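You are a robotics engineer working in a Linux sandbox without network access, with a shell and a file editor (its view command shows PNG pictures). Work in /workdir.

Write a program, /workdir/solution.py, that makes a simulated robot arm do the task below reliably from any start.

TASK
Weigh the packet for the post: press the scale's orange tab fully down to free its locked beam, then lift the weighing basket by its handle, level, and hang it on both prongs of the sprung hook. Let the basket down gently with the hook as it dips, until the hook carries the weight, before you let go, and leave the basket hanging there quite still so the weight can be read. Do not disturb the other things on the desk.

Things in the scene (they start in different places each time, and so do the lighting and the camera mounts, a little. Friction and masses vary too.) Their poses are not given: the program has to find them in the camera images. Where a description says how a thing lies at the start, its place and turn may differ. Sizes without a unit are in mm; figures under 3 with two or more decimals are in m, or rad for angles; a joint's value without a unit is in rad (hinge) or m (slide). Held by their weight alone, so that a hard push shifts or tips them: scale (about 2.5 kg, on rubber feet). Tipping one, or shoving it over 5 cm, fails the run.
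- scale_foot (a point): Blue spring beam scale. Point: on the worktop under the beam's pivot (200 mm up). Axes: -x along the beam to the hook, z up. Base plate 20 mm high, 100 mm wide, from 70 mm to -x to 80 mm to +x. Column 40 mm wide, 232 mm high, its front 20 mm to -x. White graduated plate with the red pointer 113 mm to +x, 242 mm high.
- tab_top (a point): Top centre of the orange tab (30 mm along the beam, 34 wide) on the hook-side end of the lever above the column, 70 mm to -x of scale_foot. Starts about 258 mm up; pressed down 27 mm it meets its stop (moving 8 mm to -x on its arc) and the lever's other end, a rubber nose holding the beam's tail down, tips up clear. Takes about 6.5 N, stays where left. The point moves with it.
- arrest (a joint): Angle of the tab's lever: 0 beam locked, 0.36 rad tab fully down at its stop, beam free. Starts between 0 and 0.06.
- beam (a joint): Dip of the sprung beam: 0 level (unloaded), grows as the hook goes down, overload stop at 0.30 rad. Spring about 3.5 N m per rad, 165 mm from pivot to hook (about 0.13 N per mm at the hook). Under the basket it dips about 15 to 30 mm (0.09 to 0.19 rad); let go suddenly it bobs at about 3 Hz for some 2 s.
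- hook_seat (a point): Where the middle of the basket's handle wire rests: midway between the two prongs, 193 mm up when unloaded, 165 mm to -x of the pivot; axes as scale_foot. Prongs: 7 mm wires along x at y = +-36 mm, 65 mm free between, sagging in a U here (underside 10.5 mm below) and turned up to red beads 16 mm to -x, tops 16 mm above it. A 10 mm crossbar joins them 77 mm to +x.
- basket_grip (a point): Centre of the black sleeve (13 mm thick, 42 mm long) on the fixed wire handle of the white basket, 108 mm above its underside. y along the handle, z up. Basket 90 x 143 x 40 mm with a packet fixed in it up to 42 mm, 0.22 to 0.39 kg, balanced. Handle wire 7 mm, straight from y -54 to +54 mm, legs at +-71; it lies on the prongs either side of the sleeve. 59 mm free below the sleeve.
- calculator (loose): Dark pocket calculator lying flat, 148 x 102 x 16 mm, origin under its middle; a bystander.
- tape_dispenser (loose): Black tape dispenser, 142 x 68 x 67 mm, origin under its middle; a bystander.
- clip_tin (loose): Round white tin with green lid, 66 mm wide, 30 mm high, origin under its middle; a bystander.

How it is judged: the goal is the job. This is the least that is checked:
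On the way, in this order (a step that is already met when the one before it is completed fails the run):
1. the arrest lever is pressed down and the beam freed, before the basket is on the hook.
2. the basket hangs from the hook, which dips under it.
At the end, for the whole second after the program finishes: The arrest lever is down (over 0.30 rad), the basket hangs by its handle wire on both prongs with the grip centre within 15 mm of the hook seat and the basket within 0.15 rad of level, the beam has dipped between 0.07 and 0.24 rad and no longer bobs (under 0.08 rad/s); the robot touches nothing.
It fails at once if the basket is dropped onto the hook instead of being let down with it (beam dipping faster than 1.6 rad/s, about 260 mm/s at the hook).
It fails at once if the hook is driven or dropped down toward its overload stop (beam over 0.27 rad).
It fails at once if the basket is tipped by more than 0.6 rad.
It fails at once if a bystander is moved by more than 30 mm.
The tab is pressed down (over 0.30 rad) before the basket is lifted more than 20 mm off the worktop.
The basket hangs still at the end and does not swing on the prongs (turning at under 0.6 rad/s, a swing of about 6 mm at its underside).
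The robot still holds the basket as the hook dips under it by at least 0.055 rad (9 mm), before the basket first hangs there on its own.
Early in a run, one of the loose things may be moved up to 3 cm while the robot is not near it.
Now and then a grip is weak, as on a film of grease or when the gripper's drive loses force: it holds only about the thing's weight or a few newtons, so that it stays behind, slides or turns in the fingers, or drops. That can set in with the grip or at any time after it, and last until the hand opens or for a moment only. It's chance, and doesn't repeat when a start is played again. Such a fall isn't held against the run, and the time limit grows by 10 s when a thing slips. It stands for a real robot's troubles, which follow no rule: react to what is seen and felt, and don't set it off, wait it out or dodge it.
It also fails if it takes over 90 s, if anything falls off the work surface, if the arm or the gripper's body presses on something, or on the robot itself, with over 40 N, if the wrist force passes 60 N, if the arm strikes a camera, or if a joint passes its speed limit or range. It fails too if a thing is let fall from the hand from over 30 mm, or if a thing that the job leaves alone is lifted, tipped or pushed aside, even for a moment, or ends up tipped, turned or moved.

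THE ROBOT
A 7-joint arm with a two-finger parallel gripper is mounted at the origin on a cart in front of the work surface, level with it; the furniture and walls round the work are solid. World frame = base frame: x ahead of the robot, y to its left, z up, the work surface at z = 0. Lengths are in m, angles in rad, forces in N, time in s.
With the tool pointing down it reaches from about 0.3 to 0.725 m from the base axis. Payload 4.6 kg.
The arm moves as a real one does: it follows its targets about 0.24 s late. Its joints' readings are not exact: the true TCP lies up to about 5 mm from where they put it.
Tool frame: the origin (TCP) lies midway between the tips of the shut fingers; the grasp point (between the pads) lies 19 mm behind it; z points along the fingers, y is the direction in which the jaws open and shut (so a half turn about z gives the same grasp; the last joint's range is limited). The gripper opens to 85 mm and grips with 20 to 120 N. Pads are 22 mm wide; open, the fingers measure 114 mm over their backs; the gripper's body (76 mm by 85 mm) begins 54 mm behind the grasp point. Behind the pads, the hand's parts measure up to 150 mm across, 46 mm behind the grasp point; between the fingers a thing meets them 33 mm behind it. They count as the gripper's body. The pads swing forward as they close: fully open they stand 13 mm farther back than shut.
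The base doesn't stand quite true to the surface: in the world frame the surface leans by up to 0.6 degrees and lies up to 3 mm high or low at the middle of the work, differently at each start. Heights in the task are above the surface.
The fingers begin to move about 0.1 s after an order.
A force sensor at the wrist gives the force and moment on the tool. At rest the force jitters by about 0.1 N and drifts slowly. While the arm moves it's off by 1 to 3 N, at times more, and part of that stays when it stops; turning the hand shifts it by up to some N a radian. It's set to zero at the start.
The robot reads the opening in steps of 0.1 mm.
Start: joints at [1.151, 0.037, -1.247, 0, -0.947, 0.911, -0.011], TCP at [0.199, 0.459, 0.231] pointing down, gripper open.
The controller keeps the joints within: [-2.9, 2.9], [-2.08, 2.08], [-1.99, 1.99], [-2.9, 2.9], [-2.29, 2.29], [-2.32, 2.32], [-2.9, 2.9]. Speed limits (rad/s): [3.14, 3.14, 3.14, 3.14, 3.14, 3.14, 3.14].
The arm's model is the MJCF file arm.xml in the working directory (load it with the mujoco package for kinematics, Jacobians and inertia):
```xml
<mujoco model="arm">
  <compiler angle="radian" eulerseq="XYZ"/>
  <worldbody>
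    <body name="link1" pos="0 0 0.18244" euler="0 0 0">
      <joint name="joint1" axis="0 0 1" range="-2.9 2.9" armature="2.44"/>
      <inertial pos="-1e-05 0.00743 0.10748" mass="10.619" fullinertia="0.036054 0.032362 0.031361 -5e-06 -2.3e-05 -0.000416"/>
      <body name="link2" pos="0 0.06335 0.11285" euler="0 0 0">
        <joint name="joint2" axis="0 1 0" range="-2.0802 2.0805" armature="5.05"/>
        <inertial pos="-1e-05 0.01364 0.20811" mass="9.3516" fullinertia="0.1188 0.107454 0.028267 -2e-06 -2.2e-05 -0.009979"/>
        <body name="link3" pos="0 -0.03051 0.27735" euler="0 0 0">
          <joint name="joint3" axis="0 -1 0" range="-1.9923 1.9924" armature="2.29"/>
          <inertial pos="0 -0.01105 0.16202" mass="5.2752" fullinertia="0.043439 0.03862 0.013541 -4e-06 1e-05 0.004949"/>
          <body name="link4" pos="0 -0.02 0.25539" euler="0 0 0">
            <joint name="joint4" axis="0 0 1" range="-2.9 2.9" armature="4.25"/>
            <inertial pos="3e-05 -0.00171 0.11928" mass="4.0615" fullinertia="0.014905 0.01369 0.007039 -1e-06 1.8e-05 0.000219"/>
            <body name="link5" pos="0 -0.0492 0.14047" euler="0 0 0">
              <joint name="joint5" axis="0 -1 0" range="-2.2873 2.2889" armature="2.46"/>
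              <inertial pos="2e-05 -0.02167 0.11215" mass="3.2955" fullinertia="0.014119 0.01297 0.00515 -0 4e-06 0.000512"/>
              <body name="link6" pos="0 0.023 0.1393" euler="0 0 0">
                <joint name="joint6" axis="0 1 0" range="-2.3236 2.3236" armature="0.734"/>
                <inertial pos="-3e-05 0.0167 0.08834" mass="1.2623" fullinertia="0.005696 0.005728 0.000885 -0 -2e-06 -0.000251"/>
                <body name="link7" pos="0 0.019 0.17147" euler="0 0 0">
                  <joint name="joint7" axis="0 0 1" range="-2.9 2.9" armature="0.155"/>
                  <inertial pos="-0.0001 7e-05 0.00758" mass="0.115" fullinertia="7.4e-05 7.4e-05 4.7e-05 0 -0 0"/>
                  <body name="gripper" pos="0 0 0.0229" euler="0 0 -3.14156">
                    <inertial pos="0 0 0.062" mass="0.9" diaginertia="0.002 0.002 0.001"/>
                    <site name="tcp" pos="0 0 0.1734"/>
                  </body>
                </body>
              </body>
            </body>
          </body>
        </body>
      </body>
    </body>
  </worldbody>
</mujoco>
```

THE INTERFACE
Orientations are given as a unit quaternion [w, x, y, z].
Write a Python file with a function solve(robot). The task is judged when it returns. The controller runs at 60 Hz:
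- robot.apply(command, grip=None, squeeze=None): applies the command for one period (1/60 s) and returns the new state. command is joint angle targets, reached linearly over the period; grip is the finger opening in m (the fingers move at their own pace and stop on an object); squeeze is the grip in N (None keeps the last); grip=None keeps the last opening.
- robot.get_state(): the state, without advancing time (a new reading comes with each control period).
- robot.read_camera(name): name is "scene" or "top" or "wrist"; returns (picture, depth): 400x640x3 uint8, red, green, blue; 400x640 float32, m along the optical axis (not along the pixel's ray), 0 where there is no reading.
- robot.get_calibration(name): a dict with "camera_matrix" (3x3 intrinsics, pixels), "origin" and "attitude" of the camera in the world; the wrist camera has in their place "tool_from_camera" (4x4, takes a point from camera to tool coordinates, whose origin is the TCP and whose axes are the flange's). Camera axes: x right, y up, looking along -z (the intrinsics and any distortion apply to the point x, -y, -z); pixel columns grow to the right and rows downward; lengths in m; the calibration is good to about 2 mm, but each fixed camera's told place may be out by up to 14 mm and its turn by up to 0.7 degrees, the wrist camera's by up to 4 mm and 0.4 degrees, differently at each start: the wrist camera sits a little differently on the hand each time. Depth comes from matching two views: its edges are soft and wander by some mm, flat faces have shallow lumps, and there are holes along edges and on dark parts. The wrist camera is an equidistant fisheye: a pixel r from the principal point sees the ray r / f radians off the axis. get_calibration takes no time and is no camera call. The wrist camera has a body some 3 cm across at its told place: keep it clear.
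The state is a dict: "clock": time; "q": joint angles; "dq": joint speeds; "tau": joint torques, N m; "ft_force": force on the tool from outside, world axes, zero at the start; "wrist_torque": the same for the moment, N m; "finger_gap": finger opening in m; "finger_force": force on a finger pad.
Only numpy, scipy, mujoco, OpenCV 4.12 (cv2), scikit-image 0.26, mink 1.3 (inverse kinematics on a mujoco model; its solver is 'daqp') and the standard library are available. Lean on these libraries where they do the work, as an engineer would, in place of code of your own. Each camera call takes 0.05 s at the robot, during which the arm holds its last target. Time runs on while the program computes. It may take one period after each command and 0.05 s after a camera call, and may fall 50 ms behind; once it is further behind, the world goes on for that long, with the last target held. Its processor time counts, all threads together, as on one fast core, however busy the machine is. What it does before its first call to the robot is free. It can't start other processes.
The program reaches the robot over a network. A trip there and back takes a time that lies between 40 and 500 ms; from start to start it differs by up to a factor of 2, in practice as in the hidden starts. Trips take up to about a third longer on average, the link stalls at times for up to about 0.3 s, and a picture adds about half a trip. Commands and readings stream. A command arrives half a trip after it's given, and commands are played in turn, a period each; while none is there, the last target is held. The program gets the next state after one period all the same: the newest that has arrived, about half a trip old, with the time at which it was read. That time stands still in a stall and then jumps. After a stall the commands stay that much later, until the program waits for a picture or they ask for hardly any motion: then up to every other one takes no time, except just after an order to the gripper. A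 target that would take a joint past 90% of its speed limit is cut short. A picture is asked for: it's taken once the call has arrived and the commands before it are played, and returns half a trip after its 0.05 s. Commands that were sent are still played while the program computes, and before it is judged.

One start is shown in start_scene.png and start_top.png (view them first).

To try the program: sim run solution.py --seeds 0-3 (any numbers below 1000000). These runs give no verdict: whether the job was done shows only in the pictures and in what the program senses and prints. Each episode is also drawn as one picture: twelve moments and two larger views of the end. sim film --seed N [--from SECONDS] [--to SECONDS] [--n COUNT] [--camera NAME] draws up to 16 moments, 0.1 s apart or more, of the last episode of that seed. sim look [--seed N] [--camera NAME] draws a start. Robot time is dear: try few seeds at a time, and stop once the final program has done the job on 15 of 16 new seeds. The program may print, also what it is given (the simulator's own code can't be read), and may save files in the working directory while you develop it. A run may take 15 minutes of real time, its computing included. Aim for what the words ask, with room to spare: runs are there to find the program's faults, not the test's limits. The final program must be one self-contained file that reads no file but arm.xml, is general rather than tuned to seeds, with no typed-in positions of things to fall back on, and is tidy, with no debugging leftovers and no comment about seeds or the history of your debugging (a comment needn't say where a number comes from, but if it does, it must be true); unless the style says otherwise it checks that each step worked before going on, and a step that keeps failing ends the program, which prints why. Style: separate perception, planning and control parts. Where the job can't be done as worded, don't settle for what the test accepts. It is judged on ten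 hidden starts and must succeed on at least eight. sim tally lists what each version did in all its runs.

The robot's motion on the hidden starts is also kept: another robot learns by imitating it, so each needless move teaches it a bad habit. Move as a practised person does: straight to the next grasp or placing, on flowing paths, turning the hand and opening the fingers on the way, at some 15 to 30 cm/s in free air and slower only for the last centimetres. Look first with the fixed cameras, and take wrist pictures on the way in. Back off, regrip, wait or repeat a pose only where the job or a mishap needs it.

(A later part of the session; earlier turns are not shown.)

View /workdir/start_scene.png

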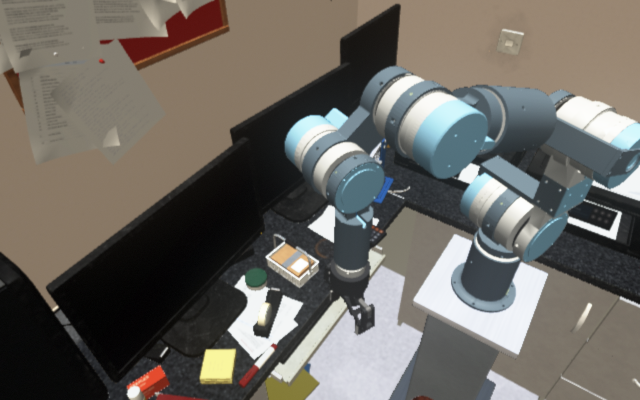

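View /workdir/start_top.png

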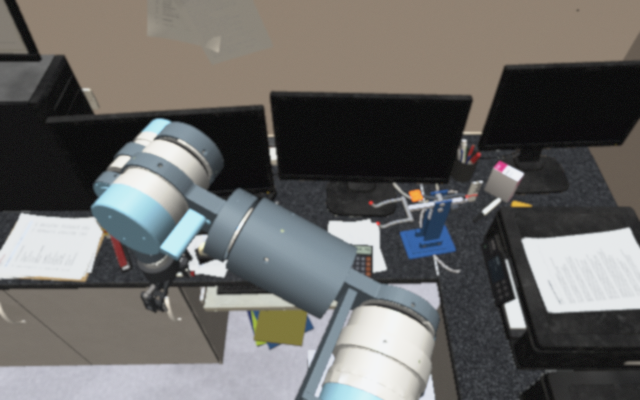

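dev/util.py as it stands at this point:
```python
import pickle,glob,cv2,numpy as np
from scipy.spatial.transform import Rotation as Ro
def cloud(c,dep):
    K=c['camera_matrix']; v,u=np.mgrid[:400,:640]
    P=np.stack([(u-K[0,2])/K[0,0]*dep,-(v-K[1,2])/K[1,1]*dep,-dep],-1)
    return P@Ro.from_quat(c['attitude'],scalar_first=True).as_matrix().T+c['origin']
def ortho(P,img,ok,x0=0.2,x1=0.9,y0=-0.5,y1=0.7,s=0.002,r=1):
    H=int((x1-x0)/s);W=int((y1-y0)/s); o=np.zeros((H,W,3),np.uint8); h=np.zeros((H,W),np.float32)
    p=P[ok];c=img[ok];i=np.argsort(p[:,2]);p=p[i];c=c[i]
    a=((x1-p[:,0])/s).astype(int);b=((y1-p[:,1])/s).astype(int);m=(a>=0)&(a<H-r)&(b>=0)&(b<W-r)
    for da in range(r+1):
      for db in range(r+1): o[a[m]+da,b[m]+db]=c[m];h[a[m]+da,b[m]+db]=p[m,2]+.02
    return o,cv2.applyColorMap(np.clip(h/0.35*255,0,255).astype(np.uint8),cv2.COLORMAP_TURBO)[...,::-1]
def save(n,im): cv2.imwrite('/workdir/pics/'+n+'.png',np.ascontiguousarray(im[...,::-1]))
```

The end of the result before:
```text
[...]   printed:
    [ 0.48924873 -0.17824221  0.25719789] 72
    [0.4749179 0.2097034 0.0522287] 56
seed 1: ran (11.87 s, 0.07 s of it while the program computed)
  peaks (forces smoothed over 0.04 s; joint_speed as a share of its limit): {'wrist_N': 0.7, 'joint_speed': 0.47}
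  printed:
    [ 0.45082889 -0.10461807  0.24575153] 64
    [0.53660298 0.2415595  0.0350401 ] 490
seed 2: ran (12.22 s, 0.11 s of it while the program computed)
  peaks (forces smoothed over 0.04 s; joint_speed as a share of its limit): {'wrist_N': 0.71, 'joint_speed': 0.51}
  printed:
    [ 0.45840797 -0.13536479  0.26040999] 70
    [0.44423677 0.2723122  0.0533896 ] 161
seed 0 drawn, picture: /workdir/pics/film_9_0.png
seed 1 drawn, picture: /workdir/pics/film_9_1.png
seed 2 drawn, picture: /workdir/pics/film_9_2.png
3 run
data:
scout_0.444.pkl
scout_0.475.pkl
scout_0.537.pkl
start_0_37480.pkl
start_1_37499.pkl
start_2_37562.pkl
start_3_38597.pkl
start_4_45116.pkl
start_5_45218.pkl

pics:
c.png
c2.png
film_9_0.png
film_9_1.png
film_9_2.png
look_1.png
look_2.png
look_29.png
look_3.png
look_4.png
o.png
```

```bash
cd /workdir/dev; cat > v3.py <<'E'
from util import *
for i,f in enumerate(sorted(glob.glob('../data/scout_*'))):
    log,pics=pickle.load(open(f,'rb'))
    r=[]
    for n,c,im,dep,a,b in pics:
        if n=='wrist' and a['clock']>1:
            dd=cv2.applyColorMap(np.clip((dep-.1)/.45*255,0,255).astype(np.uint8),cv2.COLORMAP_TURBO)[...,::-1]
            r.append(np.vstack([im,dd]))
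    r=np.hstack(r); r=np.vstack([r,np.hstack([pics[4][2],pics[5][2],pics[0][2]])])
    save('w%d'%i,r)
import mujoco
m=mujoco.MjModel.from_xml_path('../arm.xml');d=mujoco.MjData(m)
def fk(q): d.qpos[:]=q;mujoco.mj_kinematics(m,d);return d.site_xpos[0].copy()
for k,(q,x,s) in enumerate(log):
    if k%6==0 or 190<k<240 and k%2==0: print(k,round(s['clock'],3),(x[:3]*1e3).round(1),((fk(s['q'])-x[:3])*1e3).round(1),s['ft_force'].round(2),s['finger_gap'])
print(q)
E
python v3.py
```

View /workdir/pics/w0.png

View /workdir/pics/w2.png

View /workdir/pics/film_9_0.png

```text
0 0.667 [198.7 458.6 231. ] [0.  0.1 0.1] [-0.2   0.13  0.02] 0.08536
6 0.775 [198.9 458.  231.2] [-0.3  0.7 -0.1] [-0.08  0.04 -0.22] 0.08536
12 0.867 [200.8 454.4 232.3] [-2.1  4.3 -1.2] [ 0.01 -0.02  0.02] 0.08536
18 0.975 [205.3 445.6 235. ] [-6.6 13.2 -3.7] [ 0.06  0.09 -0.2 ] 0.07436000000000001
24 1.075 [212.9 430.6 239.6] [-13.8  27.7  -7.9] [-0.31  0.62  0.09] 0.06028
30 1.158 [223.7 409.1 246.1] [-23.3  46.8 -13.8] [-0.76  0.13 -0.74] 0.047850000000000004
36 1.275 [237.6 381.7 254.4] [-33.4  66.4 -20. ] [-0.05  1.25  0.4 ] 0.02959
42 1.375 [253.9 349.4 264.2] [-43.5  86.7 -26.1] [0.29 1.5  0.28] 0.01353
48 1.467 [272.  313.6 275.1] [-53.1 106.4 -32. ] [ 0.19  1.69 -1.22] 0.00066
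54 1.575 [290.9 276.2 286.5] [-58.7 118.8 -35.5] [-0.73  1.84 -1.47] 0.0
60 1.675 [309.8 238.9 297.8] [-62.8 128.5 -38.2] [-2.11  1.04  0.24] 0.0
66 1.775 [327.6 203.6 308.5] [-64.5 134.1 -39.8] [-1.66  1.06 -0.21] 0.0
72 1.875 [343.6 172.  318.1] [-62.9 132.1 -39.2] [-0.26  1.35  2.04] 0.0
78 1.975 [357.  145.5 326.2] [-58.3 123.  -37.1] [-0.58  0.58  0.3 ] 0.0
84 2.075 [367.3 125.1 332.4] [-50.8 108.2 -32.9] [ 0.77  0.27 -0.05] 0.0
90 2.167 [374.4 111.2 336.6] [-42.7  91.8 -28. ] [ 0.75  0.56 -0.96] 0.0
96 2.267 [378.3 103.3 339. ] [-32.3  69.9 -21.1] [ 0.91 -0.54  1.19] 0.0
102 2.375 [379.8 100.3 339.9] [-21.7  45.7 -14. ] [-0.47 -0.08  1.07] 0.0
108 2.475 [380. 100. 340.] [-13.   27.3  -8.5] [-0.37 -0.79 -0.25] 0.0
114 2.575 [380.2  99.5 340. ] [-7.3 14.7 -4.6] [-0.47  0.35 -0.23] 0.0
120 2.667 [381.4  96.3 340. ] [-5.2 10.7 -2.4] [-0.7  -0.38  0.85] 0.0
126 2.775 [384.2  89.  340. ] [-5.9 13.9 -1.1] [-1.13 -0.2   0.48] 0.0
132 2.875 [388.9  76.9 340. ] [-9.5 23.9 -0.5] [-0.99  0.42 -0.11] 0.0
138 2.967 [395.3  60.2 340. ] [-14.7  37.9  -0.3] [-1.49  0.28  0.15] 0.0
144 3.075 [403.  40. 340.] [-20.   52.1  -0.1] [-1.3   0.05 -0.35] 0.0
150 3.15 [411.7  17.4 340. ] [-26.   68.   -0.1] [-0.8   0.49  0.46] 0.0
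156 3.267 [420.6  -5.9 340. ] [-28.9  76.3  -0. ] [-1.03  0.69 -0.67] 0.0
162 3.367 [429.2 -28.2 340. ] [-30.8  81.8   0. ] [-1.99 -0.   -0.7 ] 0.0
168 3.467 [436.7 -47.9 340. ] [-30.5  81.7   0. ] [-1.12  0.35  0.24] 0.0
174 3.575 [442.9 -63.8 340. ] [-27.4  74.3   0.1] [-1.48 -0.08 -1.1 ] 0.0
180 3.675 [447.2 -75.2 340. ] [-23.4  63.9   0.1] [-1.64 -0.05 -1.1 ] 0.0
186 3.767 [449.7 -81.7 340. ] [-18.7  51.6   0. ] [-0.67  0.36 -0.52] 0.0
192 3.875 [450.7 -84.3 340. ] [-12.4  34.7  -0. ] [-1.48  0.13 -1.09] 0.0
194 3.908 [450.8 -84.6 340. ] [-10.6  29.8  -0. ] [-2.33 -0.23 -0.5 ] 0.0
196 3.942 [450.8 -84.6 340. ] [-8.9 25.1 -0. ] [-2.02 -0.82 -2.01] 0.0
198 3.975 [450.8 -84.6 340. ] [-7.4 20.8 -0.1] [-2.02 -0.01 -1.31] 0.0
200 4.008 [450.8 -84.6 340. ] [-6.1 17.1 -0.1] [-1.55  0.3  -0.87] 0.0
202 4.042 [450.8 -84.6 340. ] [-4.9 13.8 -0.1] [-1.11  0.37 -0.06] 0.0
204 4.067 [450.8 -84.6 340. ] [-4.1 11.7 -0.1] [-0.69  0.43  0.14] 0.0
206 4.108 [450.8 -84.6 340. ] [-3.1  8.7 -0.1] [-0.51 -0.11 -0.15] 0.0
208 4.142 [450.8 -84.6 340. ] [-2.4  6.8 -0.1] [-0.81  0.19  0.41] 0.0
210 4.175 [450.8 -84.6 340. ] [-1.8  5.2 -0. ] [-1.   -0.28  0.14] 0.0
212 4.208 [450.8 -84.6 340. ] [-1.4  4.  -0. ] [-0.85 -0.49 -0.19] 0.0
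214 4.242 [450.8 -84.6 340. ] [-1.1  3.1 -0. ] [-1.08 -0.08 -0.15] 0.0
216 4.25 [450.8 -84.6 340. ] [-1.   2.9 -0. ] [-1.2  -0.52 -0.23] 0.0
218 4.308 [450.8 -84.6 340. ] [-0.7  1.9  0. ] [-0.89 -0.15 -0.03] 0.0
220 4.342 [450.8 -84.6 340. ] [-0.5  1.4  0. ] [-1.24 -0.03 -0.02] 0.0
222 4.375 [450.8 -84.6 340. ] [-0.4  1.1  0. ] [-1.16  0.17  0.1 ] 0.0
224 4.417 [450.8 -84.6 340. ] [-0.3  0.9  0. ] [-1.17 -0.07  0.14] 0.0
226 4.442 [450.8 -84.6 340. ] [-0.2  0.7  0. ] [-1.35 -0.1  -0.06] 0.0
228 4.475 [450.8 -84.6 340. ] [-0.2  0.6  0. ] [-1.33 -0.03 -0.02] 0.0
230 4.508 [450.8 -84.6 340. ] [-0.1  0.5  0. ] [-1.28 -0.02 -0.17] 0.0
232 4.533 [450.8 -84.6 340. ] [-0.1  0.4  0. ] [-1.28  0.1  -0.21] 0.0
234 5.358 [450.8 -84.6 340. ] [-0.  0. -0.] [-1.33  0.14  0.  ] 0.0
236 5.392 [450.8 -84.6 340. ] [-0. -0.  0.] [-1.39  0.08 -0.08] 0.0
238 5.425 [450.8 -84.4 339.8] [-0.  -0.2  0.2] [-1.27 -0.02 -0.11] 0.0
240 5.467 [450.8 -84.  339.5] [-0.  -0.7  0.5] [-1.44  0.14  0.08] 0.0
246 5.55 [450.8 -80.4 336.4] [-0.  -4.3  3.6] [-1.4   0.03  0.08] 0.0
252 5.633 [450.8 -72.7 329.8] [ -0.  -11.9  10.2] [-1.08  0.11  0.1 ] 0.008360000000000001
258 5.758 [450.8 -61.6 320.2] [  0.  -22.6  19.3] [-1.6  -0.01  0.24] 0.02706
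264 5.858 [450.8 -48.5 309. ] [  0.6 -32.7  27.9] [-0.99 -0.57  0.38] 0.03971
270 5.95 [450.8 -35.6 298. ] [  0.4 -40.   34.1] [-1.98 -0.17 -0.22] 0.04004
276 6.058 [450.8 -25.  288.9] [  0.4 -40.7  34.8] [-0.82 -0.81  1.  ] 0.04004
282 6.158 [450.8 -18.  282.9] [  0.4 -36.3  31.1] [-0.42  0.28 -0.43] 0.04004
288 6.267 [450.8 -15.  280.3] [  0.3 -26.4  22.7] [-1.3   0.33  0.58] 0.04004
294 6.358 [450.8 -14.6 280. ] [  0.2 -17.5  15. ] [-1.3   0.7  -0.55] 0.04004
300 6.458 [450.8 -14.6 280. ] [ 0.2 -9.6  8.3] [-1.22  0.2  -0.61] 0.04004
306 6.558 [450.8 -14.6 280. ] [ 0.1 -4.6  4. ] [-1.11  0.58 -0.07] 0.04004
312 6.633 [450.8 -14.6 280. ] [ 0.1 -2.6  2.2] [-0.96  0.07  0.03] 0.04004
318 6.767 [450.8 -14.6 280. ] [ 0.1 -0.9  0.8] [-1.21 -0.2   0.29] 0.04004
324 6.858 [450.8 -14.6 280. ] [ 0.1 -0.5  0.4] [-1.05  0.47 -0.02] 0.04004
330 7.192 [450.8 -14.6 280. ] [ 0.  -0.1  0. ] [-1.38  0.02  0.21] 0.04004
336 7.283 [450.9 -14.5 280. ] [-0.  -0.2  0.1] [-0.88 -0.05  0.07] 0.04004
342 7.392 [451.  -13.6 279.7] [-0.2 -1.1  0.3] [-1.15 -0.14  0.09] 0.04004
348 7.492 [451.4 -11.3 279. ] [-0.6 -3.3  1. ] [-1.09 -0.08  0.04] 0.04004
354 7.592 [452.1  -7.3 277.7] [-1.2 -7.2  2.2] [-1.25 -0.19  0.07] 0.04004
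360 7.692 [453.1  -1.3 275.9] [ -2.2 -12.4   3.9] [-1.23 -0.5  -0.03] 0.04004
366 7.792 [454.5   6.8 273.4] [ -3.5 -18.8   6.1] [-1.63 -0.68  0.63] 0.04004
372 7.867 [456.3  17.  270.2] [ -5.1 -26.7   8.5] [-1.65 -0.13 -0.05] 0.04004
378 7.992 [458.4  29.2 266.4] [ -6.2 -32.9  10.4] [-1.57  0.14  1.1 ] 0.04004
384 8.092 [460.8  43.  262.2] [ -7.4 -40.1  12.6] [-1.61  0.01  0.21] 0.04004
390 8.183 [463.4  58.2 257.5] [ -8.6 -47.6  14.9] [-1.33 -0.16 -0.38] 0.04004
396 8.292 [466.3  74.5 252.4] [ -9.4 -52.6  16.5] [-2.55  0.54  1.04] 0.04004
402 8.392 [469.2  91.4 247.2] [-10.1 -57.1  17.9] [-1.51 -0.37  0.62] 0.04004
408 8.492 [472.1 108.4 241.9] [-10.6 -60.3  18.8] [-0.99  0.64 -1.04] 0.04004
414 8.592 [475.  125.2 236.7] [-10.8 -61.9  19.3] [-2.05  1.23 -0.48] 0.04004
420 8.7 [477.8 141.3 231.7] [-10.9 -60.6  18.2] [-1.56  0.29 -0.99] 0.04004
426 8.792 [480.4 156.4 227.1] [-11.  -60.5  18. ] [-0.96  0.27 -0.51] 0.04004
432 8.9 [482.8 169.9 222.9] [-10.2 -56.   16.6] [-2.56 -0.04 -1.49] 0.04004
438 8.983 [484.8 181.7 219.2] [ -9.9 -54.3  16. ] [-1.95  0.33 -0.16] 0.04004
444 9.083 [486.5 191.6 216.2] [ -8.9 -48.6  14.3] [-1.53  0.44 -0.26] 0.04004
450 9.192 [487.9 199.4 213.8] [ -7.6 -40.7  11.8] [-1.26  1.07  0.92] 0.04004
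456 9.292 [488.9 205.  212. ] [ -6.2 -33.5   9.6] [-1.11  2.38 -0.02] 0.04004
462 9.383 [489.5 208.7 210.9] [ -4.9 -26.8   7.5] [-2.85  1.27 -0.06] 0.04004
468 9.492 [489.9 210.7 210.3] [ -3.6 -18.7   5. ] [-2.01  2.12 -0.9 ] 0.04004
474 9.592 [490.  211.5 210. ] [ -2.5 -12.3   3. ] [-1.81  1.99  0.51] 0.04004
480 9.692 [490.  211.6 210. ] [-1.7 -7.1  1.4] [-0.91  1.8   0.31] 0.04004
486 9.792 [490.  211.6 210. ] [-1.1 -3.7  0.4] [-1.75  1.04  0.59] 0.04004
492 9.892 [490.  211.6 210. ] [-0.6 -1.8  0.1] [-1.46  1.39 -0.02] 0.04004
498 9.983 [490.  211.6 210. ] [-0.3 -0.9 -0. ] [-1.59  1.76 -0.23] 0.04004
504 10.092 [490.  211.6 210. ] [-0.2 -0.4 -0. ] [-1.34  1.56 -0.03] 0.04004
510 10.192 [490.  211.6 210. ] [-0.1 -0.2 -0. ] [-1.42  1.7   0.08] 0.04004
[ 3.97009728e-01  1.38509276e-01 -1.19620303e+00  1.31354833e-07
 -8.90627128e-01  9.16245450e-01  1.96697711e+00]
```

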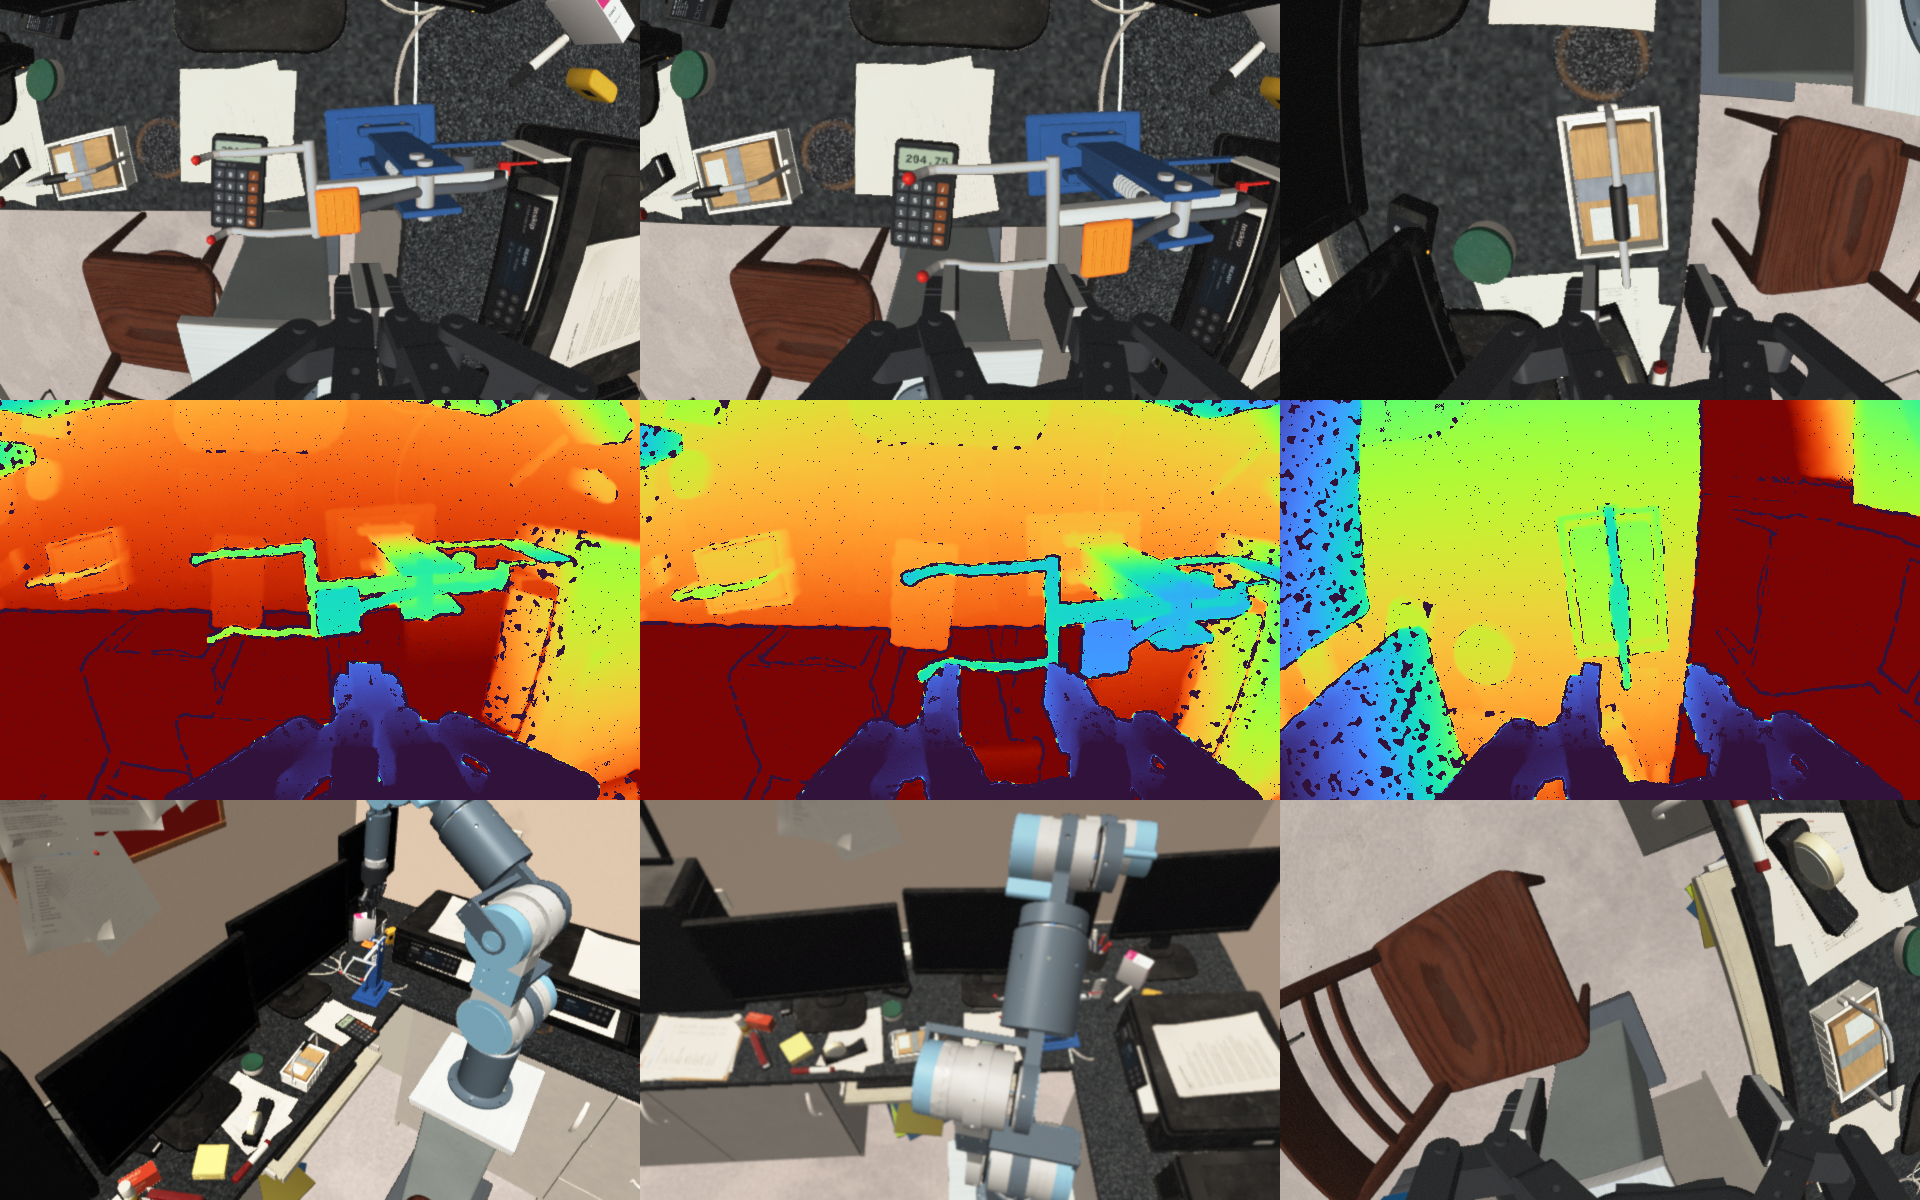

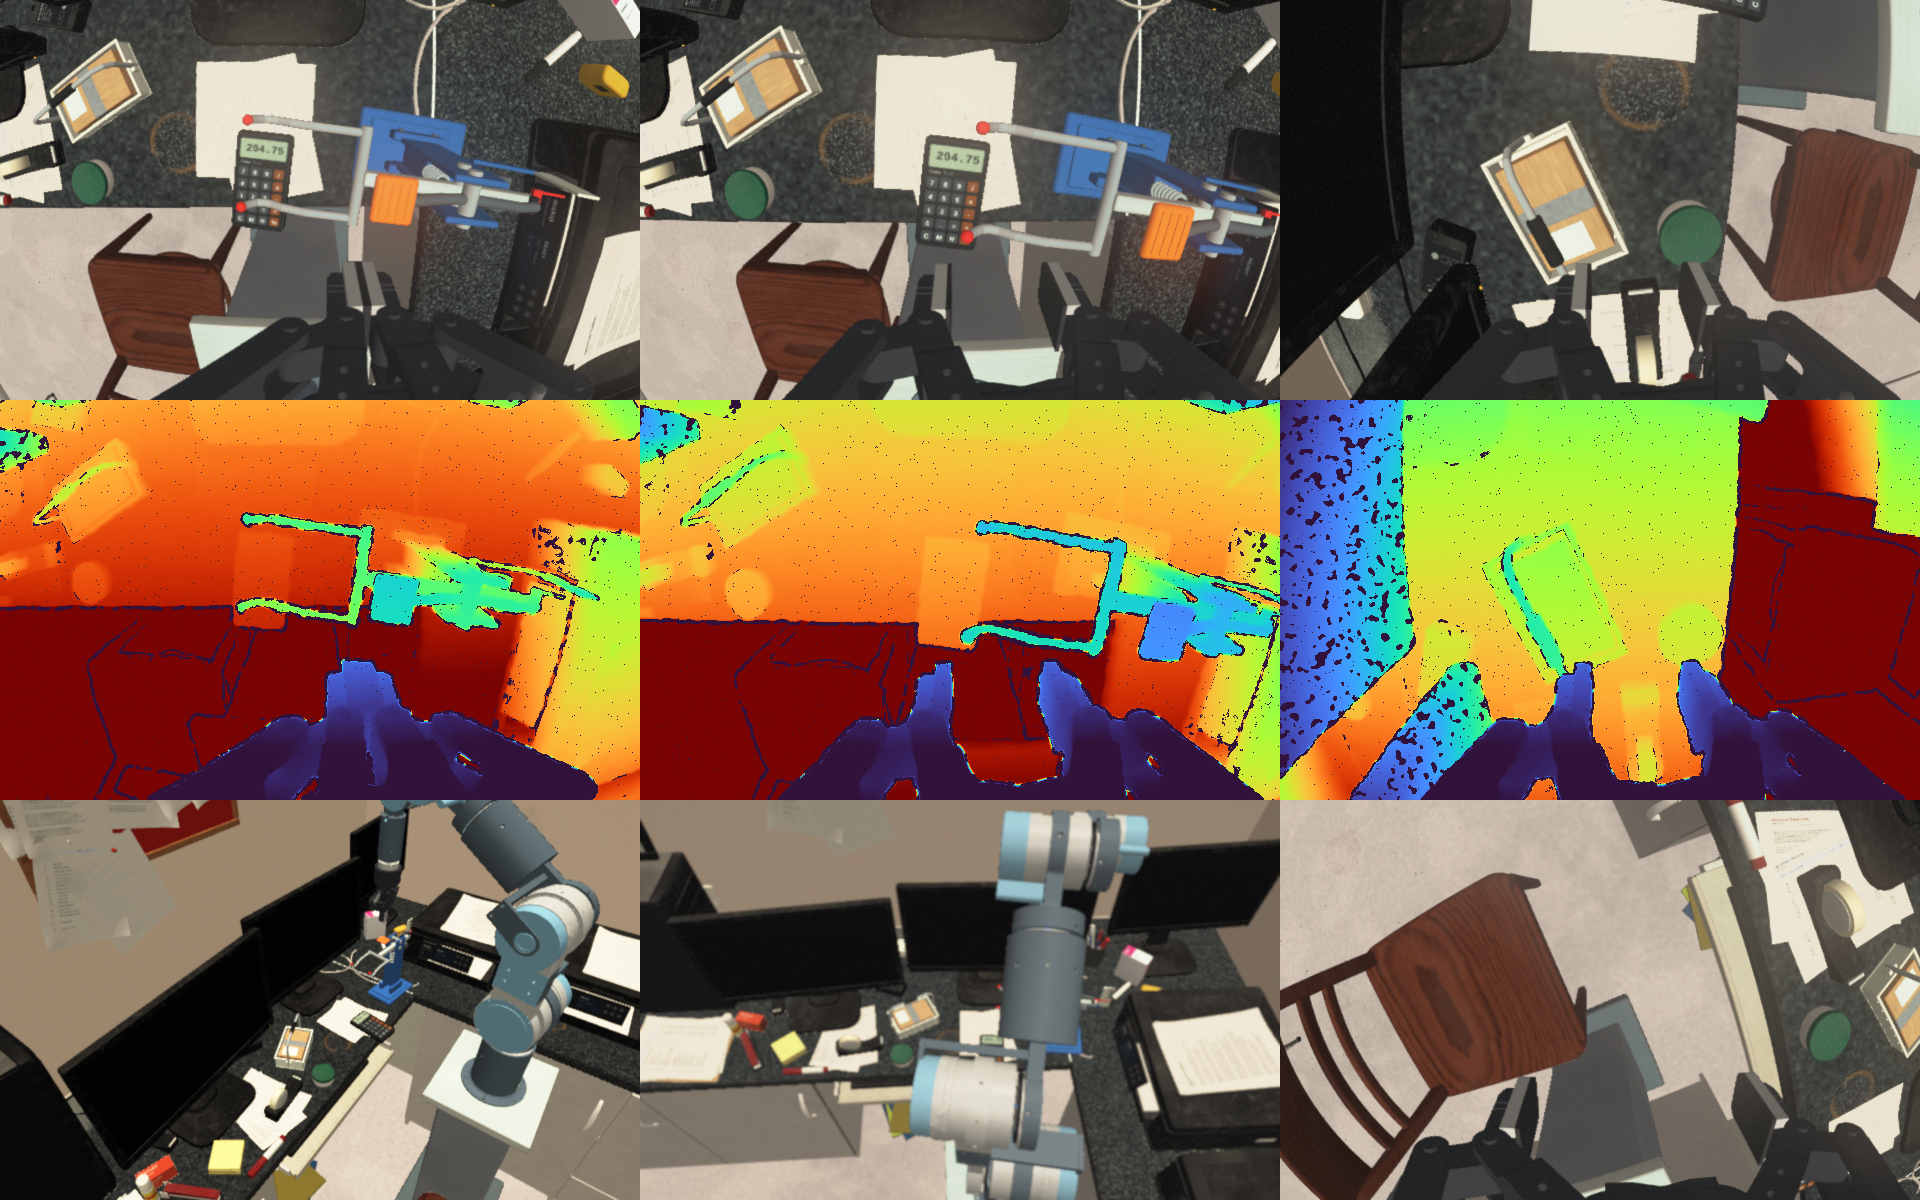

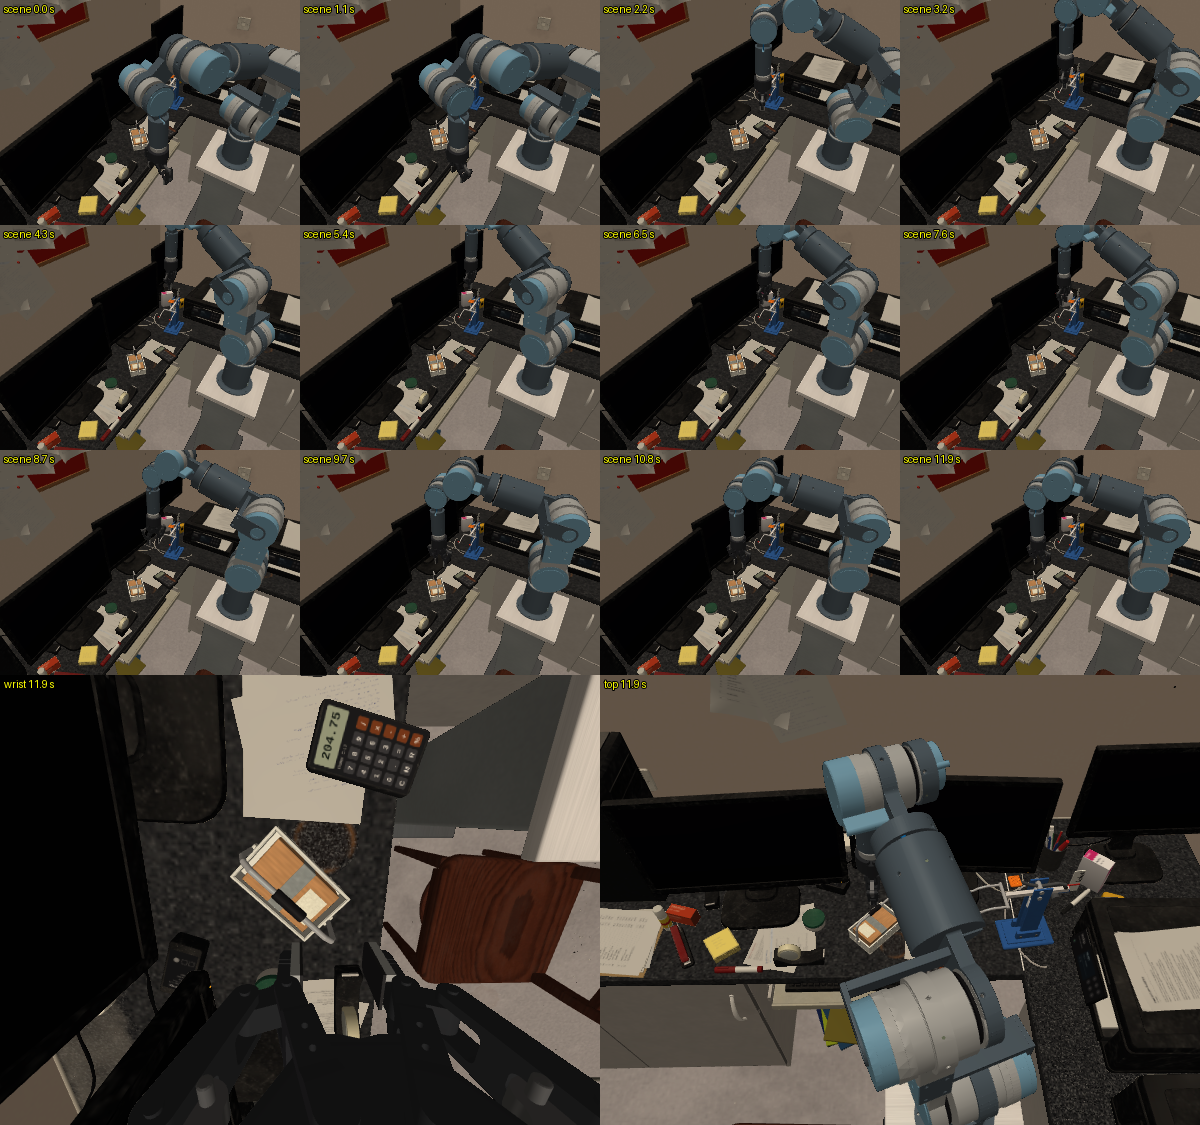

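```bash
cd /workdir/dev; cat >> util.py <<'E'
import mujoco
_m=mujoco.MjModel.from_xml_path('/workdir/arm.xml');_d=mujoco.MjData(_m)
def fk(q):
    _d.qpos[:]=q;mujoco.mj_kinematics(_m,_d);T=np.eye(4);T[:3,3]=_d.site_xpos[0];T[:3,:3]=_d.site_xmat[0].reshape(3,3);return T
def wray(c,u,v):
    K=c['camera_matrix'];a=(u-K[0,2])/K[0,0];b=(v-K[1,2])/K[1,1];r=np.hypot(a,b)+1e-9;t=np.tan(r)/r
    return np.stack([a*t,-b*t,-np.ones_like(a)],-1)
def wcloud(c,dep,T=np.eye(4)):
    v,u=np.mgrid[:400,:640];M=T@c['tool_from_camera'];return (wray(c,u,v)*dep[...,None])@M[:3,:3].T+M[:3,3]
def scat(p,col,ax,lim,s=4000):
    W=int((lim[1]-lim[0])*s);H=int((lim[3]-lim[2])*s);o=np.full((H,W,3),(60,90,70),np.uint8)
    for g in np.arange(-1,1,.01):
        k=(255,255,255) if abs(g)<1e-6 else (90,120,100)
        cv2.line(o,(int((g-lim[0])*s),0),(int((g-lim[0])*s),H),k);cv2.line(o,(0,int((lim[3]-g)*s)),(W,int((lim[3]-g)*s)),k)
    for a,c in zip(p,col): cv2.circle(o,(int((a[ax[0]]-lim[0])*s),int((lim[3]-a[ax[1]])*s)),1,tuple(map(int,c)),-1)
    return o
E
cat > v4.py <<'E'
from util import *
from scipy import ndimage as ni
np.set_printoptions(precision=4,suppress=True)
rows=[];fr=[]
for i,f in enumerate(sorted(glob.glob('../data/scout_*'))):
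    log,pics=pickle.load(open(f,'rb'));r=[];g=[]
    for j in (3,6):
        n,c,im,dep,a,b=pics[j];T=fk(b['q']);P=wcloud(c,dep,T);h=cv2.cvtColor(im,cv2.COLOR_RGB2HSV)
        ok=dep>0
        red=((h[...,0]<6)|(h[...,0]>172))&(h[...,1]>130)&(h[...,2]>110)
        L,N=ni.label(red);B=[]
        for k in range(1,N+1):
            mk=L==k
            if (mk&ok).sum()>15:
                p=np.median(P[mk&ok],0)
                if .17<p[2]<.23 and p[1]>-.1:
                    v,u=np.nonzero(mk);M=T@c['tool_from_camera'];d=M[:3,:3]@wray(c,u.mean(),v.mean());d/=np.linalg.norm(d)
                    R=np.linalg.norm(p-M[:3,3]);B.append(M[:3,3]+d*(R+.0035));print('bead',B[-1],mk.sum(),'diam',2*np.sqrt(mk.sum()/np.pi)/363*R)
        org=(h[...,0]>7)&(h[...,0]<22)&(h[...,1]>150)&(h[...,2]>150)&(abs(P[...,2]-.255)<.02)&ok
        tab=P[org].mean(0);print('tab',tab,'sep',np.linalg.norm(B[0]-B[1]))
        mid=(B[0]+B[1])/2;ex=tab-mid;print('d',np.hypot(*ex[:2]),ex[2],'yaw',np.arctan2(ex[1],ex[0]),np.arctan2(*(B[0]-B[1])[[1,0]])-np.pi/2);ex[2]=0;ex/=np.linalg.norm(ex);Rm=np.c_[ex,np.cross([0,0,1],ex),[0,0,1]]
        t=ok&(abs(P[...,2])<.012)&(h[...,2]<110)&(P[...,0]>.4)&(P[...,0]<.6)&(abs(P[...,1])<.3);q=P[t];w=np.ones(len(q),bool)
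        for _ in range(4):
            A=np.c_[q[:,:2]-[.48,0],np.ones(len(q))];co=np.linalg.lstsq(A[w],q[w,2])[0];e=A@co-q[:,2];w=abs(e)<2*e[w].std()
        print('plane',co,e[w].std(),'bead h',mid[2]-co@[mid[0]-.48,mid[1],1])
        Q=(P-mid)@Rm-[.016,0,-.011];k=ok&(Q[...,2]>-.03)&(abs(Q[...,1])<.05)&(Q[...,0]>-.03)&(Q[...,0]<.12)&(Q[...,2]<.08)
        r.append(np.vstack([scat(Q[k],im[k],(0,2),(-.03,.12,-.03,.08),5000),scat(Q[k],im[k],(0,1),(-.03,.12,-.05,.05),5000)]))
    if i<2: rows.append(np.hstack(r))
    for j in (3,7):
        n,c,im,dep,a,b=pics[j];Q=wcloud(c,dep);k=(dep>0)&(Q[...,2]<.02)&(Q[...,2]>-.06)&(abs(Q[...,1])<.05)&(abs(Q[...,0])<.03)
        g+=[scat(Q[k],im[k],(1,2),(-.05,.05,-.06,.02)),scat(Q[k],im[k],(0,2),(-.03,.03,-.06,.02))]
    g.append(cv2.resize(pics[3][2][250:330,320:410],None,fx=4,fy=4,interpolation=cv2.INTER_CUBIC))
    fr.append(np.hstack(g))
save('s',rows[0]);save('f',np.vstack(fr))
from scipy.optimize import least_squares
from scipy.signal import lfilter
for f in sorted(glob.glob('../data/scout_*')):
    log,pics=pickle.load(open(f,'rb'));u=np.array([l[0][0] for l in log[:230]]);y=np.array([l[2]['q'][0] for l in log[:230]]);t=np.array([l[2]['clock'] for l in log[:230]]);t0=pics[2][5]['clock']
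    def res(p):
        tt=np.arange(0,5,.001);x=np.interp(tt,np.arange(230)/60,u)-u[0]
        for tau in p[1:]: a=np.exp(-.001/tau);x=lfilter([1-a],[1,-a],x)
        return np.interp(t-t0-p[0],tt,x)+u[0]-y
    s=least_squares(res,[.1,.12,.04]);print(s.x,s.fun.std(),[round(p[5]['clock']-p[4]['clock'],3) for p in pics])
E
python v4.py
```

View /workdir/pics/s.png

View /workdir/pics/f.png

```text
bead [0.4799 0.0054 0.1992] 59 diam 0.007256258815208436
bead [ 0.4065 -0.      0.1966] 58 diam 0.007737729828377141
tab [ 0.4554 -0.1095  0.2533] sep 0.0736168395904865
d 0.11286131345881127 0.05542128344004155 yaw -1.4624601183816561 -1.4963180128126425
plane [-0.0005  0.0067 -0.0044] 0.0008455857634337051 bead h 0.20227773975007465
bead [0.4801 0.0056 0.1998] 140 diam 0.008460187593089169
bead [ 0.4073 -0.0005  0.1989] 109 diam 0.008390114552564536
tab [ 0.456  -0.1079  0.2534] sep 0.07307299381088478
d 0.1111517608851484 0.05409553481184301 yaw -1.459958409889378 -1.4865299552954214
plane [-0.0008  0.0063 -0.0044] 0.0007607919145065454 bead h 0.20372250516746782
bead [ 0.5004 -0.0572  0.2027] 82 diam 0.008357121713199349
bead [ 0.429  -0.0665  0.2045] 76 diam 0.008605587646699882
tab [ 0.4811 -0.1737  0.2578] sep 0.07205899646692757
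d 0.1130801402037946 0.054180242750595464 yaw -1.424658521786686 -1.4415314465226952
plane [-0.0022  0.0149  0.0011] 0.0008042553028149889 bead h 0.20335684019457032
bead [ 0.5013 -0.0582  0.2035] 131 diam 0.008087339450332591
Traceback (most recent call last):
  File "/workdir/dev/v4.py", line 20, in <module>
    tab=P[org].mean(0);print('tab',tab,'sep',np.linalg.norm(B[0]-B[1]))
                                                                 ~^^^
IndexError: list index out of range
```

```text
The path /workdir/pics/s.png does not exist. Please provide a valid path.
```

```text
The path /workdir/pics/f.png does not exist. Please provide a valid path.
```

```bash
cd /workdir/dev; sed -i 's/^        org=/        if len(B)!=2: continue\n        org=/' v4.py; python v4.py
```

View /workdir/pics/s.png

View /workdir/pics/f.png

```text
bead [0.4799 0.0054 0.1992] 59 diam 0.007256258815208436
bead [ 0.4065 -0.      0.1966] 58 diam 0.007737729828377141
tab [ 0.4554 -0.1095  0.2533] sep 0.0736168395904865
d 0.11286131345881127 0.05542128344004155 yaw -1.4624601183816561 -1.4963180128126425
plane [-0.0005  0.0067 -0.0044] 0.0008455857634337051 bead h 0.20227773975007465
bead [0.4801 0.0056 0.1998] 140 diam 0.008460187593089169
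bead [ 0.4073 -0.0005  0.1989] 109 diam 0.008390114552564536
tab [ 0.456  -0.1079  0.2534] sep 0.07307299381088478
d 0.1111517608851484 0.05409553481184301 yaw -1.459958409889378 -1.4865299552954214
plane [-0.0008  0.0063 -0.0044] 0.0007607919145065454 bead h 0.20372250516746782
bead [ 0.5004 -0.0572  0.2027] 82 diam 0.008357121713199349
bead [ 0.429  -0.0665  0.2045] 76 diam 0.008605587646699882
tab [ 0.4811 -0.1737  0.2578] sep 0.07205899646692757
d 0.1130801402037946 0.054180242750595464 yaw -1.424658521786686 -1.4415314465226952
plane [-0.0022  0.0149  0.0011] 0.0008042553028149889 bead h 0.20335684019457032
bead [ 0.5013 -0.0582  0.2035] 131 diam 0.008087339450332591
bead [ 0.5045 -0.0103  0.2012] 79 diam 0.00787621023784181
bead [ 0.4324 -0.001   0.2017] 95 diam 0.009151721280965521
tab [ 0.4572 -0.116   0.2558] sep 0.07269530736817005
d 0.11094738217541365 0.05433012541908683 yaw -1.6724946478289406 -1.6995475793185384
plane [-0.0121  0.0038 -0.0019] 0.0008144427465037807 bead h 0.20317128502983942
bead [ 0.505  -0.0107  0.2009] 130 diam 0.007836006390718648
bead [ 0.433  -0.0014  0.2019] 142 diam 0.008867181041071216
tab [ 0.4576 -0.1145  0.2554] sep 0.0726321609774481
d 0.10905709559146388 0.05402146154643511 yaw -1.6757626624980264 -1.6997973494134144
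plane [-0.0115  0.0037 -0.0022] 0.0007586017130890529 bead h 0.20346573234884155
[0.239  0.0928 0.0928] 0.0018062988639529099 [0.25, 0.258, 0.267, 0.258, 0.267, 0.258, 0.333, 0.25]
[0.2241 0.0959 0.0959] 0.005298032986705625 [0.175, 0.225, 0.225, 0.225, 0.267, 0.242, 0.25, 0.242]
[0.2017 0.1    0.1   ] 0.00198309412244638 [0.167, 0.233, 0.25, 0.267, 0.233, 0.233, 0.233, 0.242]
scipy/optimize/_lsq/trf.py:527: RuntimeWarning: overflow encountered in dot
  cost_new = 0.5 * np.dot(f_new, f_new)
```

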